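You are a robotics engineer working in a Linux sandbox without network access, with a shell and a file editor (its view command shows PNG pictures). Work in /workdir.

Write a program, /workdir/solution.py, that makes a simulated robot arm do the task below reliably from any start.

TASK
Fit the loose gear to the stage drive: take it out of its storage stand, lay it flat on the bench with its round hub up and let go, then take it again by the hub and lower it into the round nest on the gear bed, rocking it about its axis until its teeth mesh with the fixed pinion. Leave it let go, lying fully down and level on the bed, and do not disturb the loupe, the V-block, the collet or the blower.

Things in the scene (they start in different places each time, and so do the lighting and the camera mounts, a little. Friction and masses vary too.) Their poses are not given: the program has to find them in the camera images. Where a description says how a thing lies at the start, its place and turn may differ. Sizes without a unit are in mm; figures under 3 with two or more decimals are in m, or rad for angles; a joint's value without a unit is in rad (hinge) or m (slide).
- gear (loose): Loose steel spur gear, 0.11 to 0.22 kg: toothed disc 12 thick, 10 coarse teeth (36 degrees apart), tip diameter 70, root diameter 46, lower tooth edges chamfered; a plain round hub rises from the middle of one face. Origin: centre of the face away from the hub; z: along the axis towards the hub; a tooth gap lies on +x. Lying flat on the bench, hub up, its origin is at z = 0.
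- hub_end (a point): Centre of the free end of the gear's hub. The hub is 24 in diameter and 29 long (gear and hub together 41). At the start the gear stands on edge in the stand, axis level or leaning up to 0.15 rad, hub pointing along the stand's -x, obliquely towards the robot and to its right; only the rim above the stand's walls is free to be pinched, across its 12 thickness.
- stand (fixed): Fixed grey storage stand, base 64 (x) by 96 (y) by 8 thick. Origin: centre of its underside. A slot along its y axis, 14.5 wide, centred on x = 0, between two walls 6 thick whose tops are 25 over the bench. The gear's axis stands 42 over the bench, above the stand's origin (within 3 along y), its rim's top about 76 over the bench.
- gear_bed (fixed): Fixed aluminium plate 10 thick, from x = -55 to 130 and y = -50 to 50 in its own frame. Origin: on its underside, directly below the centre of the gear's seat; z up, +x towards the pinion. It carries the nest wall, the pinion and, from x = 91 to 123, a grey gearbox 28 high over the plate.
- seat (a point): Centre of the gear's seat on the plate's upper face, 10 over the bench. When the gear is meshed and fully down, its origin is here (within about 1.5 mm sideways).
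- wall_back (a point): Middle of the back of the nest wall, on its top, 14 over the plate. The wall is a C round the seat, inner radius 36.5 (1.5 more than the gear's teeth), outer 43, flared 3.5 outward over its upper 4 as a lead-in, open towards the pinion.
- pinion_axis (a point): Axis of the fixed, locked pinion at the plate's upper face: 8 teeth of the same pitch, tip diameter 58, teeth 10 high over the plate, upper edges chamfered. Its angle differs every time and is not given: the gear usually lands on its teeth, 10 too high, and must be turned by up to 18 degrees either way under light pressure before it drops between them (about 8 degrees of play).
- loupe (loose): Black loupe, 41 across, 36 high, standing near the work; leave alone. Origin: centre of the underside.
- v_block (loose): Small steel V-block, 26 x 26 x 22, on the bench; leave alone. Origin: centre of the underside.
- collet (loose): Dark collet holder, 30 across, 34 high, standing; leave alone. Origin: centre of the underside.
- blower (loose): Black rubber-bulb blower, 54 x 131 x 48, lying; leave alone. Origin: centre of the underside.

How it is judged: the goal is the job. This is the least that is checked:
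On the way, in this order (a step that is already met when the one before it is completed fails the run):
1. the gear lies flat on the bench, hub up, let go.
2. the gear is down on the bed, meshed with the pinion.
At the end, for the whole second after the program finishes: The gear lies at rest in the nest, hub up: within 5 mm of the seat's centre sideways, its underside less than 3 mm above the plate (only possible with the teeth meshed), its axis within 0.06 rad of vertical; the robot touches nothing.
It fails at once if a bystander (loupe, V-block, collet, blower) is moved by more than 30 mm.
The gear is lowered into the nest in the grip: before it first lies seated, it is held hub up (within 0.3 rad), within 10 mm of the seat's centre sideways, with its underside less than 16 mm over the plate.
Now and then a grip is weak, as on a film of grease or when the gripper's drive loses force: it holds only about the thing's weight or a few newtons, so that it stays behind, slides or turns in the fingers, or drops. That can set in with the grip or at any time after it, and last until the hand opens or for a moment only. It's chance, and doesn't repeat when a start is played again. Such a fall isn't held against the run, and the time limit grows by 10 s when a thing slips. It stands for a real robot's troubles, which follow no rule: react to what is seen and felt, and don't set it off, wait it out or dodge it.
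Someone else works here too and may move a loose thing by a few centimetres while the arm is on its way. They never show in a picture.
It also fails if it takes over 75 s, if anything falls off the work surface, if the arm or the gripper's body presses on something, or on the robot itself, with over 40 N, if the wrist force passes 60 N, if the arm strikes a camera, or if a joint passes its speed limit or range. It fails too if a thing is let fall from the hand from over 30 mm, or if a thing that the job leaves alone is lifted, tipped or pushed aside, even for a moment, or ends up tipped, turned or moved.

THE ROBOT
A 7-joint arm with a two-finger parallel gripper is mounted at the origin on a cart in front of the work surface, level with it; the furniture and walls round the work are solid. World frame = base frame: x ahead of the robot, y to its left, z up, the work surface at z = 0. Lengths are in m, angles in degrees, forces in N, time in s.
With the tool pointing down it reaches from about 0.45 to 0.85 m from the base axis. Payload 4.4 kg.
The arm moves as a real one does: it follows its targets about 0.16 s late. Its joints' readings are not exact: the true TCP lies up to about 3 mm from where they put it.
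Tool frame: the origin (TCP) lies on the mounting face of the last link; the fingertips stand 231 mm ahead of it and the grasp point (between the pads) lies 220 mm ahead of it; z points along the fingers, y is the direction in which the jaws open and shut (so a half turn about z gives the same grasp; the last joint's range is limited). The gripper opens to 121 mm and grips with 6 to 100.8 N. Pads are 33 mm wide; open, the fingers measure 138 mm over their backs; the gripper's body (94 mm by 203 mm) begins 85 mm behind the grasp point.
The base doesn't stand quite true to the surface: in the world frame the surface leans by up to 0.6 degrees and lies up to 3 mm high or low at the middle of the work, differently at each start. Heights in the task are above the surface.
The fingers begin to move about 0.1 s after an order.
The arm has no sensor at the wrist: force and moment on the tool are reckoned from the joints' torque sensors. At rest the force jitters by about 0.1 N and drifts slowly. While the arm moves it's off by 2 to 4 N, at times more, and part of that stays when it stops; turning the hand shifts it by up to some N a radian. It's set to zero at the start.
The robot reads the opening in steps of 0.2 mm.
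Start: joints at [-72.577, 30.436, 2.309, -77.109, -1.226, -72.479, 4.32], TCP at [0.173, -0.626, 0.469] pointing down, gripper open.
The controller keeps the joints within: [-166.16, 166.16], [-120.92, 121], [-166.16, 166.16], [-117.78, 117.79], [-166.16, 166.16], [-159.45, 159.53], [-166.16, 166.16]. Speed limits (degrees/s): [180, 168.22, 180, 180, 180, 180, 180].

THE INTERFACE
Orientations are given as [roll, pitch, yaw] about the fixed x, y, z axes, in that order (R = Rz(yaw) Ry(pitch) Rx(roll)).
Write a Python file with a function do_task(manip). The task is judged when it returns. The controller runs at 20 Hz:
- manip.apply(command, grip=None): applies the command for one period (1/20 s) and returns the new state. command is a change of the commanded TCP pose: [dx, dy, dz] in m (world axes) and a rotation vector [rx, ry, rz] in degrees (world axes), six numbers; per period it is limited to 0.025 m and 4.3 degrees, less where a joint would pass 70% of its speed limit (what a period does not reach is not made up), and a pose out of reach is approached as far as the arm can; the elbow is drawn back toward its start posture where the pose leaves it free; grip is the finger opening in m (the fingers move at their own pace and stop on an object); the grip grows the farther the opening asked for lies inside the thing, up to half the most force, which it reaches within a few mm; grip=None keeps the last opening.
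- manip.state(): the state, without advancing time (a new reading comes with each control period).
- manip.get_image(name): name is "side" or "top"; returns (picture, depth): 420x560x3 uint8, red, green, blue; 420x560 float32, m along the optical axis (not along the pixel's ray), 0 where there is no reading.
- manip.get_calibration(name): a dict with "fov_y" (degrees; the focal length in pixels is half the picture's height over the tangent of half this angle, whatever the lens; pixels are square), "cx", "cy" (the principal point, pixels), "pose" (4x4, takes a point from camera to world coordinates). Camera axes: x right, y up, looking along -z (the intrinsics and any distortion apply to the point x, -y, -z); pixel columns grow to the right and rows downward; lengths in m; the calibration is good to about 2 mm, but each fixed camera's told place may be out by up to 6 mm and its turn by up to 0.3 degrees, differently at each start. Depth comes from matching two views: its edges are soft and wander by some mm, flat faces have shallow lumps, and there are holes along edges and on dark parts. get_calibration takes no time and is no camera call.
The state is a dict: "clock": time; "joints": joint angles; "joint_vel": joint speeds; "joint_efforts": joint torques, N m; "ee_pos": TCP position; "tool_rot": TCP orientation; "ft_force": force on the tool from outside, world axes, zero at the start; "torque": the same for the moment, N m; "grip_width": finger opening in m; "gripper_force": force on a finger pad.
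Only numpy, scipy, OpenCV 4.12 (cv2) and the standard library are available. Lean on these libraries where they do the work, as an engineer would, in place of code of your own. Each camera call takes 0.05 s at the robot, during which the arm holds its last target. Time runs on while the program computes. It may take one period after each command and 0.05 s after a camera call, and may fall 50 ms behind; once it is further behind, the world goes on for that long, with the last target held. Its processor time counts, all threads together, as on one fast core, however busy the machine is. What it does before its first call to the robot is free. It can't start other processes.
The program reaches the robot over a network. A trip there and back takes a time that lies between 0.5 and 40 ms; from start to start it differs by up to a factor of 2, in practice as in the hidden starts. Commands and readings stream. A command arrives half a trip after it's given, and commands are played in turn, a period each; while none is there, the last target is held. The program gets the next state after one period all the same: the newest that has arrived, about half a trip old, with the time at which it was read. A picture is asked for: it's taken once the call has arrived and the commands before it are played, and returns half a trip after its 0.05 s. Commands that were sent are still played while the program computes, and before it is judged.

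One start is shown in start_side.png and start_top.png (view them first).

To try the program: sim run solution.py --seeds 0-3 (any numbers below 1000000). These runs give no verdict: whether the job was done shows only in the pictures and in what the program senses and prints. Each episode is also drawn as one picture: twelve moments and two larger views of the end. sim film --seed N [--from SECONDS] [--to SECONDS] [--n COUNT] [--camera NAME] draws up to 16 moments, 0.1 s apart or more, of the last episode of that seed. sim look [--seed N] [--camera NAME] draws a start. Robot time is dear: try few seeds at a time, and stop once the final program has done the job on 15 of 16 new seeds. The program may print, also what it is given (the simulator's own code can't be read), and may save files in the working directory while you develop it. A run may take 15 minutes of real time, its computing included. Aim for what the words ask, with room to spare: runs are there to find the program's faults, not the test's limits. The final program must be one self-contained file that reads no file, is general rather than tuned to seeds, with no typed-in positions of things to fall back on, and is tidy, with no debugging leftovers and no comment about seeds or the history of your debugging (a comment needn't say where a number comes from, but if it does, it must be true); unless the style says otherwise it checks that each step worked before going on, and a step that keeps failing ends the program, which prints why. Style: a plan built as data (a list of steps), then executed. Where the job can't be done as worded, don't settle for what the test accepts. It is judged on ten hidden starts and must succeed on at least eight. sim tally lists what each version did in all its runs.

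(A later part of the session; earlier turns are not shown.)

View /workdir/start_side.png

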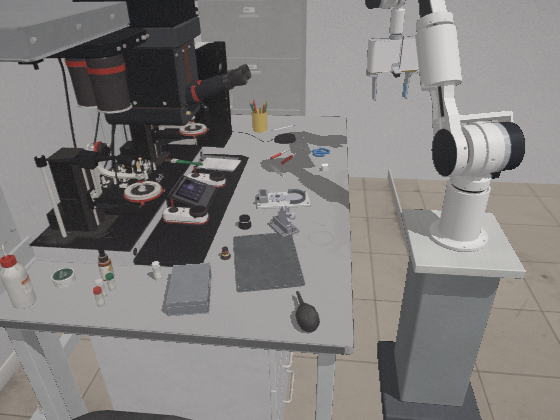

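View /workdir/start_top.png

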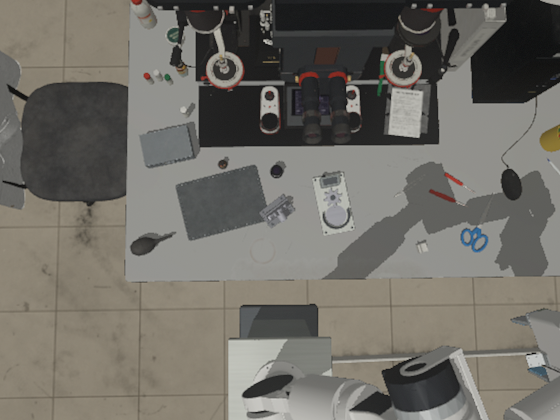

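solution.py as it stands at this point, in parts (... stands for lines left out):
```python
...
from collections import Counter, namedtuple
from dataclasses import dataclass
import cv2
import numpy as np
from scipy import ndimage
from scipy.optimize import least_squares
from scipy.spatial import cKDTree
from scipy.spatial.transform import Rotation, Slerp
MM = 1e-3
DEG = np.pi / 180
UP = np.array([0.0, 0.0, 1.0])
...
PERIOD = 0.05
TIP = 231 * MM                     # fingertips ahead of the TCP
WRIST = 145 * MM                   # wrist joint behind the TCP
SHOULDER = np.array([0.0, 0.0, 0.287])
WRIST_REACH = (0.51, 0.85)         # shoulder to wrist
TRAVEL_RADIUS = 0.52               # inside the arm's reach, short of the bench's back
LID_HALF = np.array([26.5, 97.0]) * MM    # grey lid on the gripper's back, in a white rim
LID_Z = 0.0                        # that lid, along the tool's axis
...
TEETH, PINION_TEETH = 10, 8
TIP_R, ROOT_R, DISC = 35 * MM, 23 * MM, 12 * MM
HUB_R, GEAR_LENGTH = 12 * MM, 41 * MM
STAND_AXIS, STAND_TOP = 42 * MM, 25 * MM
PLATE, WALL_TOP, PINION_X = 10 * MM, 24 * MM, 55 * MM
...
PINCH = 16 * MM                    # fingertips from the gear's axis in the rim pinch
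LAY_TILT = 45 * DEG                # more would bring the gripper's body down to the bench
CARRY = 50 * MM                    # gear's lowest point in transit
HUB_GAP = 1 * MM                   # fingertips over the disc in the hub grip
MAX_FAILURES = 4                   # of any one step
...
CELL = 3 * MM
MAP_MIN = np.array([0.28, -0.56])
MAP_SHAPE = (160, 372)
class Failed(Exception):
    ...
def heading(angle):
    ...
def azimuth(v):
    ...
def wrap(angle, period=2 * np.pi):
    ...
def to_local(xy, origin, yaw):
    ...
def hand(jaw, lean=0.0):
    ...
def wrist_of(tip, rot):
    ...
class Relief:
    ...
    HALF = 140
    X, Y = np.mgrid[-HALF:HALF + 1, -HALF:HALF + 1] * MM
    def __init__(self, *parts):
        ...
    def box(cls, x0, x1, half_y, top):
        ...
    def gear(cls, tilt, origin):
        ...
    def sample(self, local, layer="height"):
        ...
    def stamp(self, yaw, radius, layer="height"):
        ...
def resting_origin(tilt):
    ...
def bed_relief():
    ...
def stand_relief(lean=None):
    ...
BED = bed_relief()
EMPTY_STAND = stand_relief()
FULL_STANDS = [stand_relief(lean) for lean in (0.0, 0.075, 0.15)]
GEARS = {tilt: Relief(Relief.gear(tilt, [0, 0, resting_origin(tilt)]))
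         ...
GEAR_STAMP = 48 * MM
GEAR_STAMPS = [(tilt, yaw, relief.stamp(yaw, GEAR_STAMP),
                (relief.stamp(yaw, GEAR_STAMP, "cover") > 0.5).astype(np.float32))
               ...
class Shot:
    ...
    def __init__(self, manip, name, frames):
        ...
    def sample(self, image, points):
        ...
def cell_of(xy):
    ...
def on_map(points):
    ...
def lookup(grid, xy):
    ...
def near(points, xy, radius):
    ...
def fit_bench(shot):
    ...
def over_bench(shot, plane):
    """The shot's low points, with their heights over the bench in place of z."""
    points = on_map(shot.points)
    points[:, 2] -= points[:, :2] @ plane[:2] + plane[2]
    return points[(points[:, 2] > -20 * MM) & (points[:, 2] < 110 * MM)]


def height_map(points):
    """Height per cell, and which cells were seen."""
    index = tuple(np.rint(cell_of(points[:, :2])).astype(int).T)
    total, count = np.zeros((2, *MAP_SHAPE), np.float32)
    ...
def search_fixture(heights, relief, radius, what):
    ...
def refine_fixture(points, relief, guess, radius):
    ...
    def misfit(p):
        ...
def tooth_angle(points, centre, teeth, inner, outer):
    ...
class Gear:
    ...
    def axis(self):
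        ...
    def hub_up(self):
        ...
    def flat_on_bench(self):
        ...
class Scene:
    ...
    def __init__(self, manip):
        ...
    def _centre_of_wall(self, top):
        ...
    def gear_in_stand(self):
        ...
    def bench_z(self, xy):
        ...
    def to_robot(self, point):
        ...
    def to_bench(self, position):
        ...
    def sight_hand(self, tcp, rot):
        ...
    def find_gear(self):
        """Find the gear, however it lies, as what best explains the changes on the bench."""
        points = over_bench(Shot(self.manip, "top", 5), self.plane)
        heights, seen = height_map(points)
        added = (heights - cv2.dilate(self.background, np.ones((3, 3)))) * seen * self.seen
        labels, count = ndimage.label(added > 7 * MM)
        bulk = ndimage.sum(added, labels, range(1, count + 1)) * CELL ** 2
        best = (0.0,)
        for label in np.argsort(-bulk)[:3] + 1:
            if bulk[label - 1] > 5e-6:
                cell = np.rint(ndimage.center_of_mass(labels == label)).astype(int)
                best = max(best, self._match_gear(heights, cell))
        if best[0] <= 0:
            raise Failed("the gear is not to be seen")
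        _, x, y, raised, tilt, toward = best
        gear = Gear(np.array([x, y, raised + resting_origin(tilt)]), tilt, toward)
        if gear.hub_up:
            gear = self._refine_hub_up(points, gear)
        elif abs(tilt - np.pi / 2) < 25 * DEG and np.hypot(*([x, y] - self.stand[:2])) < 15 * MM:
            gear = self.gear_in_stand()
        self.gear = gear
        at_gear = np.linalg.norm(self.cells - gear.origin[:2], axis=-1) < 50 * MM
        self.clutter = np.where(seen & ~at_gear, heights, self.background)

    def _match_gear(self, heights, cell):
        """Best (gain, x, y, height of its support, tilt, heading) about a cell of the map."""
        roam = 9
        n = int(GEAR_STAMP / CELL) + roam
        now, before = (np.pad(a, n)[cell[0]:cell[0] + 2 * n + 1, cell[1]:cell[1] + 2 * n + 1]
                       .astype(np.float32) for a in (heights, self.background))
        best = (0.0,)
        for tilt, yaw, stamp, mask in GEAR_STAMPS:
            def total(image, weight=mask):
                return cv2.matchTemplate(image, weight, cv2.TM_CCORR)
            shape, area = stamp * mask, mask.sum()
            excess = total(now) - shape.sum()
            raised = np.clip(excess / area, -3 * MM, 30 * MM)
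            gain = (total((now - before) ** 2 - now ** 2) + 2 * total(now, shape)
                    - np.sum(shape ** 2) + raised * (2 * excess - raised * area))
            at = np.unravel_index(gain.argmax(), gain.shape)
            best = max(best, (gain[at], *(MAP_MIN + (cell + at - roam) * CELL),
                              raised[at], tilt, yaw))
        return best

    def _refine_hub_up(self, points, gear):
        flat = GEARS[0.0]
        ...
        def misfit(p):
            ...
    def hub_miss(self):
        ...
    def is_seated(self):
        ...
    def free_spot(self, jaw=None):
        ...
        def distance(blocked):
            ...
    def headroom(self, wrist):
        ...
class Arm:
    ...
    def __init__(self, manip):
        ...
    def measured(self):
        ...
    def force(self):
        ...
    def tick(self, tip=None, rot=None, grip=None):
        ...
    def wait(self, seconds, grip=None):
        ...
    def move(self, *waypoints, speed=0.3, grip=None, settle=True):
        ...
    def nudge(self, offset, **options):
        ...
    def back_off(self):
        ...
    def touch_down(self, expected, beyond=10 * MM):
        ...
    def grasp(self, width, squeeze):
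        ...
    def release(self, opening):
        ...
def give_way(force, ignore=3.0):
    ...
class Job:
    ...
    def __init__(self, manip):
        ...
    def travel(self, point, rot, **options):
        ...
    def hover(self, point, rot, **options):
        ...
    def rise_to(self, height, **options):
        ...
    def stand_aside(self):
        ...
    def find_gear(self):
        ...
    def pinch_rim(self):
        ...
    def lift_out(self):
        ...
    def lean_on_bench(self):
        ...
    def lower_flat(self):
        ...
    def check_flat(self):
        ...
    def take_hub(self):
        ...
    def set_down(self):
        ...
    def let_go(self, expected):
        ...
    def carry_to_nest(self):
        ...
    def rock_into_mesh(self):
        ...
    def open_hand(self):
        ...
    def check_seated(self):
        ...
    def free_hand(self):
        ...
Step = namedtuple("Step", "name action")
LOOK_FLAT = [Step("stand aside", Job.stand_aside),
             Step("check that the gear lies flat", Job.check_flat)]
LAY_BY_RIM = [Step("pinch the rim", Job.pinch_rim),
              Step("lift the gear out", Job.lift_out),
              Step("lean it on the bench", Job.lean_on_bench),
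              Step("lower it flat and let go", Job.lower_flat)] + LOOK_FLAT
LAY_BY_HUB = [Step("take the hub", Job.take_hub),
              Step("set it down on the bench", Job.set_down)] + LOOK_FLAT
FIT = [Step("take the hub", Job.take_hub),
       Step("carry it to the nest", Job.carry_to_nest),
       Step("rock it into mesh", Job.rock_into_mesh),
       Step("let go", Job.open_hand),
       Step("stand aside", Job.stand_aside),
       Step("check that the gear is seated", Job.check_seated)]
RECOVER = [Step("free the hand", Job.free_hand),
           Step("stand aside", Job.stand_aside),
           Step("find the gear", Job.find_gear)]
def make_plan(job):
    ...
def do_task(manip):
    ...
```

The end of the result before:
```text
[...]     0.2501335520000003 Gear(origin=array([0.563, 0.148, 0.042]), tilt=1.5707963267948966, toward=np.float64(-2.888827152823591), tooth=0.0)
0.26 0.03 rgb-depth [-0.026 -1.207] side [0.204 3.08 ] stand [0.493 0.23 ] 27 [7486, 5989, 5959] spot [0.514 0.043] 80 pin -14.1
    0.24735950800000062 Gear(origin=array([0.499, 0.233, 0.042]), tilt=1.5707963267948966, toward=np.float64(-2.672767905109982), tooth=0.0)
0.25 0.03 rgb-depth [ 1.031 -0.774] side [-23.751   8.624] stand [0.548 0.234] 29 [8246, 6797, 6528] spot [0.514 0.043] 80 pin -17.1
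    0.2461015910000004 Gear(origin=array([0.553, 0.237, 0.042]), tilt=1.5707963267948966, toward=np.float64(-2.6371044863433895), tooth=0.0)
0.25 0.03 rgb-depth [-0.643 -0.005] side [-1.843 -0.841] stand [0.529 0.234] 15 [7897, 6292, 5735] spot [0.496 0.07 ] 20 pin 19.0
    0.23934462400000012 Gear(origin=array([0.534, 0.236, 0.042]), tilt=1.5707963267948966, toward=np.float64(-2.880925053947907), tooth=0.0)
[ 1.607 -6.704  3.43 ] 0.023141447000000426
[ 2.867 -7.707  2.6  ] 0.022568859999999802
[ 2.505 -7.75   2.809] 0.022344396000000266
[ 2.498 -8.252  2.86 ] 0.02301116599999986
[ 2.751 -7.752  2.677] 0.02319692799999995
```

```bash
cd /workdir; cat > hook.py <<'E'

# ---- development tracing
import pickle as _pk, os as _os
np.set_printoptions(linewidth=200,suppress=True,precision=1)
_do=do_task;_L=[];_cur=[''];_shots=[];_J=[None]
_tick=Arm.tick
def _t(self,*a,**k):
    try:_tick(self,*a,**k)
    finally:_L.append((_cur[0],self.state,self.tip.copy(),self.rot.as_quat()))
Arm.tick=_t
_si=Shot.__init__
def _s(self,m,n,f):
    class W:
        got=[]
        def get_calibration(s,n):return m.get_calibration(n)
        def get_image(s,n):x=m.get_image(n);s.got.append(x);return x
    w=W();_si(self,w,n,f);_shots.append((_cur[0],n,w.got,m.get_calibration(n),m.state()))
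Shot.__init__=_s
_hm=Scene.hub_miss
def _h(s):
    r=_hm(s);print('      hub miss %.1f'%(r*1e3));return r
Scene.hub_miss=_h
_td=Arm.touch_down
def _d(s,e,*a,**k):
    r=_td(s,e,*a,**k);print('      touch %.1f over expected'%((r-e)*1e3));return r
Arm.touch_down=_d
def _w(st):
    def f(job):
        _cur[0]=st.name;n=len(_L);f0=job.arm.force;_J[0]=job
        try:st.action(job)
        finally:
            s=job.arm.state;F=max([np.linalg.norm(l[1]['ft_force']-f0) for l in _L[n:]]+[0]);g=job.scene.gear
            if st.name.startswith(('check','find')):x='gear %s tilt %.1f to %.0f tooth %.1f d_seat %s'%(g.origin*1e3,g.tilt/DEG,g.toward/DEG,g.tooth/DEG,(g.origin[:2]-job.scene.seat)*1e3)
            else:x='tip %s jaw %.0f w %.1f gf %.0f dF %.0f shift %s felt %.1f q4 %.0f q7 %.0f'%(job.scene.to_bench(job.arm.measured()[0])*1e3,job.jaw/DEG,s['grip_width']*1e3,s['gripper_force'],F,job.scene.shift*1e3,job.scene.felt*1e3,s['joints'][3],s['joints'][6])
            if st.name!='stand aside':print('  %5.1f %-14s %s'%(s['clock'],st.name[:14],x))
    return Step(st.name,f)
for _n,_p in list(globals().items()):
    if _n.isupper() and isinstance(_p,list) and _p and isinstance(_p[0],Step):_p[:]=[_w(s) for s in _p]
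def do_task(m):
    try:_do(m)
    finally:
        k='%d'%(abs(m.get_calibration('top')['pose'][0,3])*1e6);print('log',k)
        _pk.dump((_L,_shots),open('/workdir/logs/%s.pkl'%k,'wb'))
E
cat > dev.sh <<'E'
cat solution.py hook.py $2 > dev.py; sim run dev.py --seeds $1
E
sh dev.sh 0-1
```

```text
seed 0: stopped at 62.92 s: the program stopped with an error, or used up its computing time (62.92 s, 3.65 s of it while the program computed)
  peaks (forces smoothed over 0.04 s; joint_speed as a share of its limit): {'wrist_N': 18.91, 'joint_speed': 0.44}
  printed:
    Traceback (most recent call last):
      File "/workdir/dev.py", line 919, in do_task
        _pk.dump((_L,_shots),open('/workdir/logs/%s.pkl'%k,'wb'))
        ~~~~~~~~^^^^^^^^^^^^^^^^^^^^^^^^^^^^^^^^^^^^^^^^^^^^^^^^^
    OSError: [Errno 27] File too large
        7.3 pinch the rim  tip [606.7 262.5  58.3] jaw 60 w 11.7 gf 50 dF 10 shift [-5.  -1.2 -4.5] felt 0.0 q4 -88 q7 60
        8.6 lift the gear  tip [606.9 263.   87.7] jaw 60 w 11.7 gf 50 dF 6 shift [-5.  -1.2 -4.5] felt 0.0 q4 -87 q7 59
          touch -0.2 over expected
       13.2 lean it on the tip [514.1  87.3  39.9] jaw 70 w 11.7 gf 50 dF 6 shift [-5.  -1.2 -4.5] felt 0.0 q4 -86 q7 62
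       16.0 lower it flat  tip [526.9 122.   71.9] jaw 70 w 97.9 gf 0 dF 6 shift [-5.  -1.2 -4.5] felt 0.0 q4 -80 q7 61
       18.6 check that the gear [ 640. -131.   32.] tilt 128.0 to 180 tooth 0.0 d_seat [150.2  67.9]
    18.6 s, 'check that the gear lies flat' failed: the gear does not lie flat on the bench
       19.9 free the hand  tip [ 503.1 -131.5  130.3] jaw -15 w 97.9 gf 0 dF 1 shift [-5.  -1.2 -4.5] felt 0.0 q4 -103 q7 85
       21.3 find the gear  gear [ 430. -392.   34.] tilt 108.0 to 165 tooth 0.0 d_seat [ -59.8 -193.1]
       23.3 pinch the rim  tip [ 423.8 -390.7   93.4] jaw -15 w 50.0 gf 0 dF 4 shift [-5.  -1.2 -4.5] felt 0.0 q4 -98 q7 61
    23.3 s, 'pinch the rim' failed: the top camera does not see the gripper
       23.9 free the hand  tip [ 424.7 -391.    93.6] jaw -15 w 50.0 gf 0 dF 1 shift [-5.  -1.2 -4.5] felt 0.0 q4 -98 q7 62
       25.8 find the gear  gear [511.6  87.   -0.8] tilt 0.8 to 24 tooth 11.2 d_seat [ 21.8 285.9]
          hub miss 5.1
          touch 2.6 over expected
       33.9 take the hub   tip [512.1  86.8  58.2] jaw 10 w 23.1 gf 49 dF 16 shift [-3.3 -1.6 -4.6] felt 2.2 q4 -109 q7 92
       36.4 carry it to th tip [ 490.6 -198.7   60.5] jaw -20 w 23.1 gf 49 dF 6 shift [-4.  -3.1 -4.6] felt 2.2 q4 -106 q7 85
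       44.2 rock it into m tip [ 490.1 -196.    21.2] jaw -20 w 23.1 gf 49 dF 20 shift [-4.  -3.1 -4.6] felt 2.2 q4 -108 q7 89
       44.6 let go         tip [ 489.4 -198.7   20.8] jaw -20 w 40.0 gf 0 dF 20 shift [-4.  -3.1 -4.6] felt 2.2 q4 -108 q7 88
       46.6 check that the gear [ 360.3 -459.5   -2.5] tilt 21.4 to -25 tooth 11.2 d_seat [-129.5 -260.6]
    46.6 s, 'check that the gear is seated' failed: the gear does not lie fully down in the nest
       47.9 free the hand  tip [ 331.2 -401.1  130.3] jaw -50 w 50.0 gf 0 dF 1 shift [-4.  -3.1 -4.6] felt 2.2 q4 -103 q7 86
       49.6 find the gear  gear [ 610.  -179.    37.4] tilt 108.0 to 255 tooth 0.0 d_seat [120.2  19.9]
       49.6 pinch the rim  tip [ 510.2 -100.1  130.4] jaw 75 w 50.0 gf 0 dF 0 shift [-4.  -3.1 -4.6] felt 2.2 q4 -106 q7 94
    49.6 s, 'pinch the rim' failed: the wrist would come too close to the furniture
       50.9 free the hand  tip [510.4 -99.4 130.3] jaw 75 w 50.0 gf 0 dF 1 shift [-4.  -3.1 -4.6] felt 2.2 q4 -106 q7 93
       52.3 find the gear  gear [ 460.  -512.    60.2] tilt 108.0 to 270 tooth 0.0 d_seat [ -29.8 -313.1]
       58.9 pinch the rim  tip [ 460.2 -518.    74.7] jaw 90 w 10.0 gf 0 dF 16 shift [-3.5 -2.2 -4.6] felt 2.2 q4 -82 q7 -41
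    58.9 s, 'pinch the rim' failed: bad grip: 10.0 mm wide at 0 N
       59.4 free the hand  tip [ 460.3 -518.    74.7] jaw 90 w 48.9 gf 0 dF 0 shift [-3.5 -2.2 -4.6] felt 2.2 q4 -82 q7 -42
       62.0 find the gear  gear [ 663.5 -114.5   63. ] tilt 68.6 to -4 tooth -0.4 d_seat [173.7  84.4]
       62.0 pinch the rim  tip [514.1 -79.  130.5] jaw 176 w 50.0 gf 0 dF 0 shift [-3.5 -2.2 -4.6] felt 2.2 q4 -102 q7 84
    62.0 s, 'pinch the rim' failed: the wrist would come too close to the furniture
    Stopped: 'pinch the rim' keeps failing.
    log 427125
seed 1: stopped at 59.99 s: the program stopped with an error, or used up its computing time (59.99 s, 2.24 s of it while the program computed)
  peaks (forces smoothed over 0.04 s; joint_speed as a share of its limit): {'wrist_N': 13.07, 'joint_speed': 0.32}
  printed:
    Traceback (most recent call last):
      File "/workdir/dev.py", line 919, in do_task
        _pk.dump((_L,_shots),open('/workdir/logs/%s.pkl'%k,'wb'))
        ~~~~~~~~^^^^^^^^^^^^^^^^^^^^^^^^^^^^^^^^^^^^^^^^^^^^^^^^^
    OSError: [Errno 27] File too large
        6.8 pinch the rim  tip [537.4 104.5  58.3] jaw 24 w 11.7 gf 50 dF 6 shift [ 2.7 -7.8  2.6] felt 0.0 q4 -105 q7 80
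        8.1 lift the gear  tip [537.3 104.5  87.3] jaw 24 w 11.7 gf 50 dF 3 shift [ 2.7 -7.8  2.6] felt 0.0 q4 -104 q7 79
          touch -3.2 over expected
       13.4 lean it on the tip [441.8 249.8  37. ] jaw -30 w 11.7 gf 50 dF 7 shift [ 2.7 -7.8  2.6] felt 0.0 q4 -85 q7 125
       16.2 lower it flat  tip [473.4 231.8  69.7] jaw -30 w 97.9 gf 0 dF 10 shift [ 2.7 -7.8  2.6] felt 0.0 q4 -80 q7 128
       18.1 check that the gear [406. -56.  34.] tilt 108.0 to 45 tooth 0.0 d_seat [-129.5   36.4]
    18.1 s, 'check that the gear lies flat' failed: the gear does not lie flat on the bench
       19.4 free the hand  tip [518.9 -28.7 130.5] jaw -3 w 97.9 gf 0 dF 1 shift [ 2.7 -7.8  2.6] felt 0.0 q4 -106 q7 94
       20.7 find the gear  gear [ 526.  -431.    42.7] tilt 108.0 to 285 tooth 0.0 d_seat [  -9.5 -338.6]
       27.8 pinch the rim  tip [ 527.8 -436.8   57.1] jaw 105 w 10.0 gf 0 dF 14 shift [-5.1 18.3  4.1] felt 0.0 q4 -87 q7 -46
    27.8 s, 'pinch the rim' failed: bad grip: 10.0 mm wide at 0 N
       28.2 free the hand  tip [ 527.8 -436.7   57.1] jaw 105 w 48.7 gf 0 dF 0 shift [-5.1 18.3  4.1] felt 0.0 q4 -87 q7 -47
       32.2 find the gear  gear [435.6 250.4   0.1] tilt 2.7 to -179 tooth -13.0 d_seat [-99.9 342.9]
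          hub miss 2.4
          touch 0.7 over expected
       41.6 take the hub   tip [436.1 250.5  57.7] jaw 30 w 23.3 gf 50 dF 15 shift [ 3.3 -8.2  2. ] felt 2.2 q4 -111 q7 90
       44.6 carry it to th tip [535.8 -92.4  60.2] jaw -19 w 23.3 gf 50 dF 6 shift [ 2.7 -8.5  2. ] felt 2.2 q4 -102 q7 93
       54.2 rock it into m tip [536.8 -91.2  24.2] jaw -19 w 23.3 gf 50 dF 17 shift [ 2.7 -8.5  2. ] felt 2.2 q4 -105 q7 92
       54.7 let go         tip [536.3 -92.4  23.6] jaw -19 w 39.9 gf 0 dF 9 shift [ 2.7 -8.5  2. ] felt 2.2 q4 -105 q7 94
       56.7 check that the gear [ 477.5 -517.9   54.9] tilt 60.5 to -87 tooth 6.1 d_seat [ -58.  -425.5]
    56.7 s, 'check that the gear is seated' failed: the gear does not lie fully down in the nest
       58.1 free the hand  tip [ 407.2 -323.4  130.3] jaw -38 w 50.0 gf 0 dF 2 shift [ 2.7 -8.5  2. ] felt 2.2 q4 -102 q7 88
       59.4 find the gear  gear [534.6 -94.7  10.5] tilt 1.5 to 46 tooth 13.8 d_seat [-0.9 -2.3]
    59.4 s: the gear is seated and meshed.
    log 437945
seed 0 drawn, picture: /workdir/pics/film_15_0.png
seed 1 drawn, picture: /workdir/pics/film_15_1.png
2 run
```

View /workdir/pics/film_15_1.png

```bash
cd /workdir; ls -la logs; sim film --seed 0 --from 12.8 --to 16 --n 12 --camera top; cat > tr.py <<'E'
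import pickle,sys,numpy as np
from scipy.spatial.transform import Rotation as Ro
np.set_printoptions(linewidth=200,suppress=True,precision=1)
L=pickle.load(open('logs/%s.pkl'%sys.argv[1],'rb'));t0,t1=map(float,sys.argv[2:4]);k=int(sys.argv[4]) if len(sys.argv)>4 else 1
for n,s,p,q in [l for l in L if t0<=l[1]['clock']<=t1][::k]:
    R=Ro.from_euler('xyz',s['tool_rot'],degrees=True);tip=s['ee_pos']+R.apply([0,0,.231])
    print('%.2f'%s['clock'],n[:8],p*1e3,(tip-p)*1e3,'yaw %.1f'%s['tool_rot'][2],'F',s['ft_force'],'Tz %.2f'%s['torque'][2],'w %.1f gf %.1f'%(s['grip_width']*1e3,s['gripper_force']))
E
```

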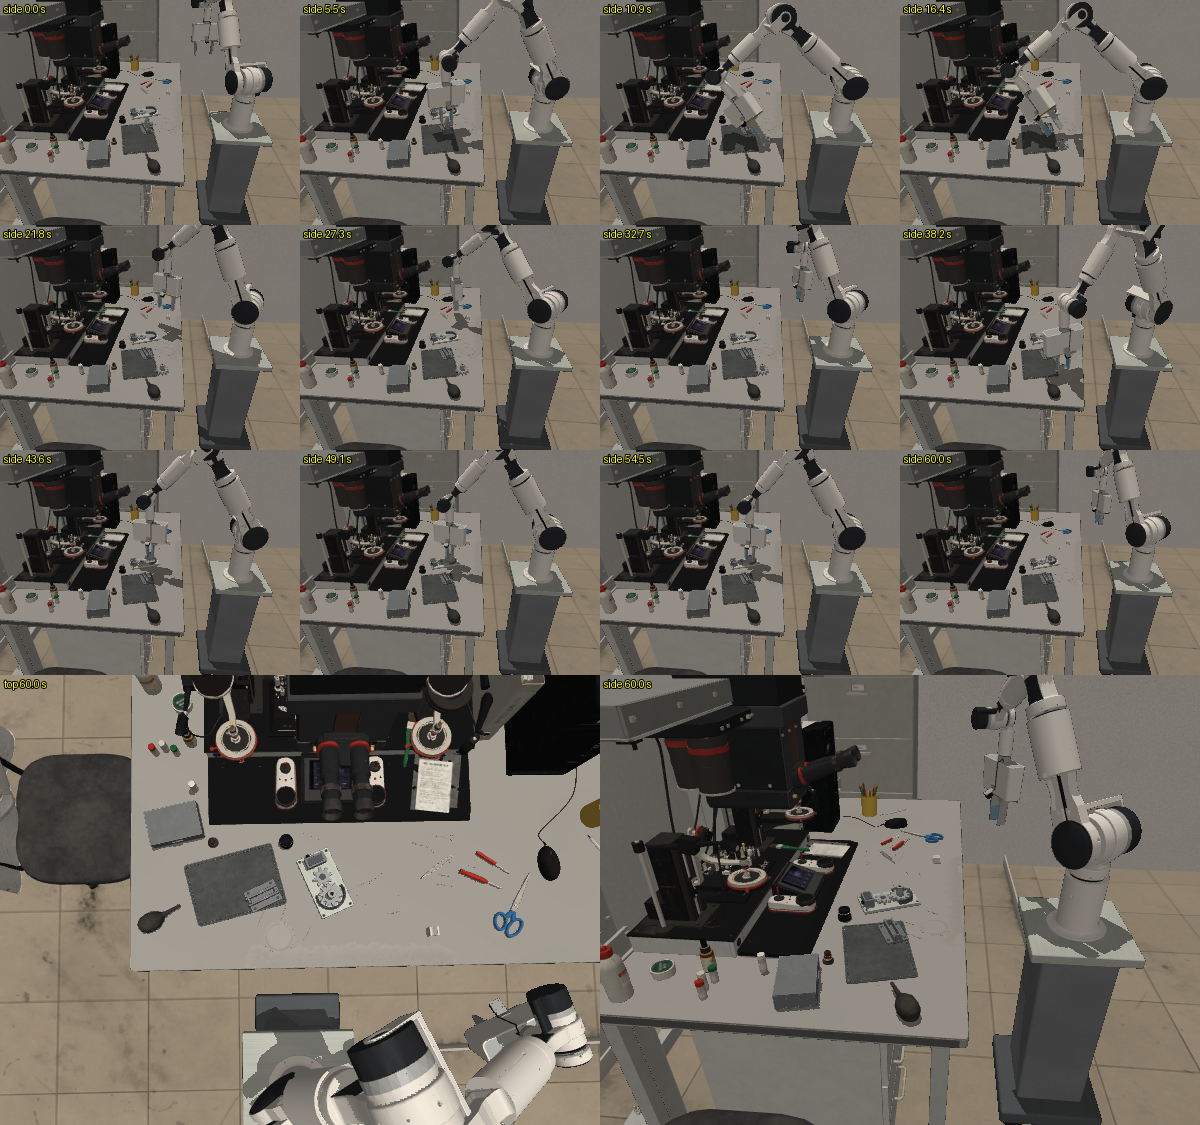

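```text
total 153876
drwxr-xr-x 2 agent agent     4096 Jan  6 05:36 .
drwxr-xr-x 5 agent agent     4096 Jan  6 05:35 ..
-rw-r--r-- 1 agent agent 67108864 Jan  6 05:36 427125.pkl
-rw-r--r-- 1 agent agent 67108864 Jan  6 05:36 437945.pkl
-rw-r--r-- 1 agent agent 23342952 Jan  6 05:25 exp1.pkl
picture: /workdir/pics/part_0_0.png
```

```bash
cd /workdir; rm logs/4*.pkl; python3 - <<'E'
s=open('solution.py').read()
s=s.replace('''    """The shot's low points, with their heights over the bench in place of z."""
    points = on_map(shot.points)
    points[:, 2] -= points[:, :2] @ plane[:2] + plane[2]
    return points[(points[:, 2] > -20 * MM) & (points[:, 2] < 110 * MM)]
''','''    """The shot's low points, with their heights over the bench in place of z.

    Pixels beside anything tall are left out, as the depth is smeared there.
    """
    tall = shot.valid & (shot.cloud[..., 2] > 115 * MM)
    smeared = cv2.dilate(tall.astype(np.uint8), np.ones((9, 9))) > 0
    points = on_map(shot.cloud[shot.valid & ~smeared])
    points[:, 2] -= points[:, :2] @ plane[:2] + plane[2]
    return points[points[:, 2] > -20 * MM]
''')
s=s.replace('''            at = np.unravel_index(gain.argmax(), gain.shape)
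            best = max(best, (gain[at], *(MAP_MIN + (cell + at - roam) * CELL),
                              raised[at], tilt, yaw))
        return best
''','''            at = np.unravel_index(gain.argmax(), gain.shape)
            if gain[at] > best[0]:
                misfit = np.sqrt((total((now - before) ** 2)[at] - gain[at]) / area)
                best = (gain[at], misfit, *(MAP_MIN + (cell + at - roam) * CELL),
                        raised[at], tilt, yaw)
        return best
''').replace("_, x, y, raised, tilt, toward = best","self.dbg=best\n        _, _, x, y, raised, tilt, toward = best")
open('solution.py','w').write(s)
s=open('hook.py').read()
s=s.replace("_shots.append((_cur[0],n,w.got,","D=np.array([x[1] for x in w.got]);_shots.append((_cur[0],n,[(w.got[0][0],(D.sum(0)/np.maximum((D>0).sum(0),1)).astype(np.float32))],")
s=s.replace("_pk.dump((_L,_shots),open('/workdir/logs/%s.pkl'%k,'wb'))","_pk.dump(_L,open('/workdir/logs/%s.pkl'%k,'wb'));_pk.dump(_shots[:38],open('/workdir/logs/%s_s.pkl'%k,'wb'))")
s=s.replace("(g.origin[:2]-job.scene.seat)*1e3)","(g.origin[:2]-job.scene.seat)*1e3)+' gain %.3f misfit %.4f'%getattr(job.scene,'dbg',(0,0))[:2]")
open('hook.py','w').write(s)
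E
sh dev.sh 2-3
```

View /workdir/pics/part_0_0.png

```text
seed 2: ran (37.93 s, 0.62 s of it while the program computed)
  peaks (forces smoothed over 0.04 s; joint_speed as a share of its limit): {'wrist_N': 12.05, 'joint_speed': 0.2}
  printed:
        7.1 pinch the rim  tip [572.8 221.   58.7] jaw 71 w 11.7 gf 50 dF 6 shift [-4.9 -2.8 -4.1] felt 0.0 q4 -97 q7 46
        8.4 lift the gear  tip [573.  221.9  88.1] jaw 71 w 11.7 gf 50 dF 6 shift [-4.9 -2.8 -4.1] felt 0.0 q4 -95 q7 45
          touch -2.3 over expected
       13.4 lean it on the tip [496.3  69.5  37.9] jaw 70 w 11.7 gf 50 dF 6 shift [-4.9 -2.8 -4.1] felt 0.0 q4 -90 q7 62
       16.1 lower it flat  tip [509.1 104.1  70.1] jaw 70 w 97.9 gf 0 dF 9 shift [-4.9 -2.8 -4.1] felt 0.0 q4 -85 q7 62
       18.7 check that the gear [495.2  69.   -0.6] tilt 6.0 to 157 tooth 14.3 d_seat [  2.9 185.5] gain 0.107 misfit 0.0035
          hub miss 4.6
          touch -0.2 over expected
       25.7 take the hub   tip [495.8  68.8  58.6] jaw 8 w 23.5 gf 49 dF 13 shift [-4.6 -2.9 -3.1] felt 2.3 q4 -111 q7 87
       27.8 carry it to th tip [ 492.7 -117.1   60.8] jaw 1 w 23.5 gf 49 dF 5 shift [-5.2 -2.8 -3.1] felt 2.3 q4 -110 q7 72
       33.7 rock it into m tip [ 492.4 -116.2   23.4] jaw 1 w 23.3 gf 49 dF 14 shift [-5.2 -2.8 -3.1] felt 2.3 q4 -111 q7 70
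       34.1 let go         tip [ 492.5 -117.7   23.4] jaw 1 w 40.0 gf 0 dF 11 shift [-5.2 -2.8 -3.1] felt 2.3 q4 -111 q7 71
       36.1 check that the gear [ 491.7 -115.6    8.3] tilt 5.2 to -86 tooth 7.4 d_seat [-0.7  0.9] gain 0.092 misfit 0.0033
    36.1 s: the gear is seated and meshed.
    log 410489
seed 3: ran (18.53 s, 0.79 s of it while the program computed)
  peaks (forces smoothed over 0.04 s; joint_speed as a share of its limit): {'wrist_N': 2.43, 'joint_speed': 0.21}
  printed:
        4.1 pinch the rim  tip [593.2 189.  104.2] jaw 47 w 50.0 gf 0 dF 5 shift [0. 0. 0.] felt 0.0 q4 -94 q7 71
    4.1 s, 'pinch the rim' failed: the gripper's outline is not clear in the picture
        4.7 free the hand  tip [593.3 190.2 103.5] jaw 47 w 50.0 gf 0 dF 1 shift [0. 0. 0.] felt 0.0 q4 -93 q7 70
        6.3 find the gear  gear [597.4 194.8  42. ] tilt 90.0 to -133 tooth 0.0 d_seat [ 67.1 372.8] gain 0.193 misfit 0.0059
        8.5 pinch the rim  tip [592.8 190.  104.1] jaw 47 w 50.0 gf 0 dF 5 shift [0. 0. 0.] felt 0.0 q4 -93 q7 69
    8.5 s, 'pinch the rim' failed: the gripper's outline is not clear in the picture
        9.0 free the hand  tip [593.3 190.3 103.5] jaw 47 w 50.0 gf 0 dF 1 shift [0. 0. 0.] felt 0.0 q4 -93 q7 68
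       10.6 find the gear  gear [597.4 194.8  42. ] tilt 90.0 to -133 tooth 0.0 d_seat [ 67.1 372.8] gain 0.207 misfit 0.0056
       12.8 pinch the rim  tip [592.8 190.  104. ] jaw 47 w 50.0 gf 0 dF 4 shift [0. 0. 0.] felt 0.0 q4 -93 q7 68
    12.8 s, 'pinch the rim' failed: the gripper's outline is not clear in the picture
       13.4 free the hand  tip [593.3 190.3 103.5] jaw 47 w 50.0 gf 0 dF 1 shift [0. 0. 0.] felt 0.0 q4 -92 q7 67
       15.0 find the gear  gear [597.4 194.8  42. ] tilt 90.0 to -133 tooth 0.0 d_seat [ 67.1 372.8] gain 0.206 misfit 0.0056
       17.1 pinch the rim  tip [592.8 190.1 104. ] jaw 47 w 50.0 gf 0 dF 5 shift [0. 0. 0.] felt 0.0 q4 -93 q7 68
    17.1 s, 'pinch the rim' failed: the gripper's outline is not clear in the picture
    Stopped: 'pinch the rim' keeps failing.
    log 414446
seed 2 drawn, picture: /workdir/pics/film_17_2.png
seed 3 drawn, picture: /workdir/pics/film_17_3.png
2 run
```

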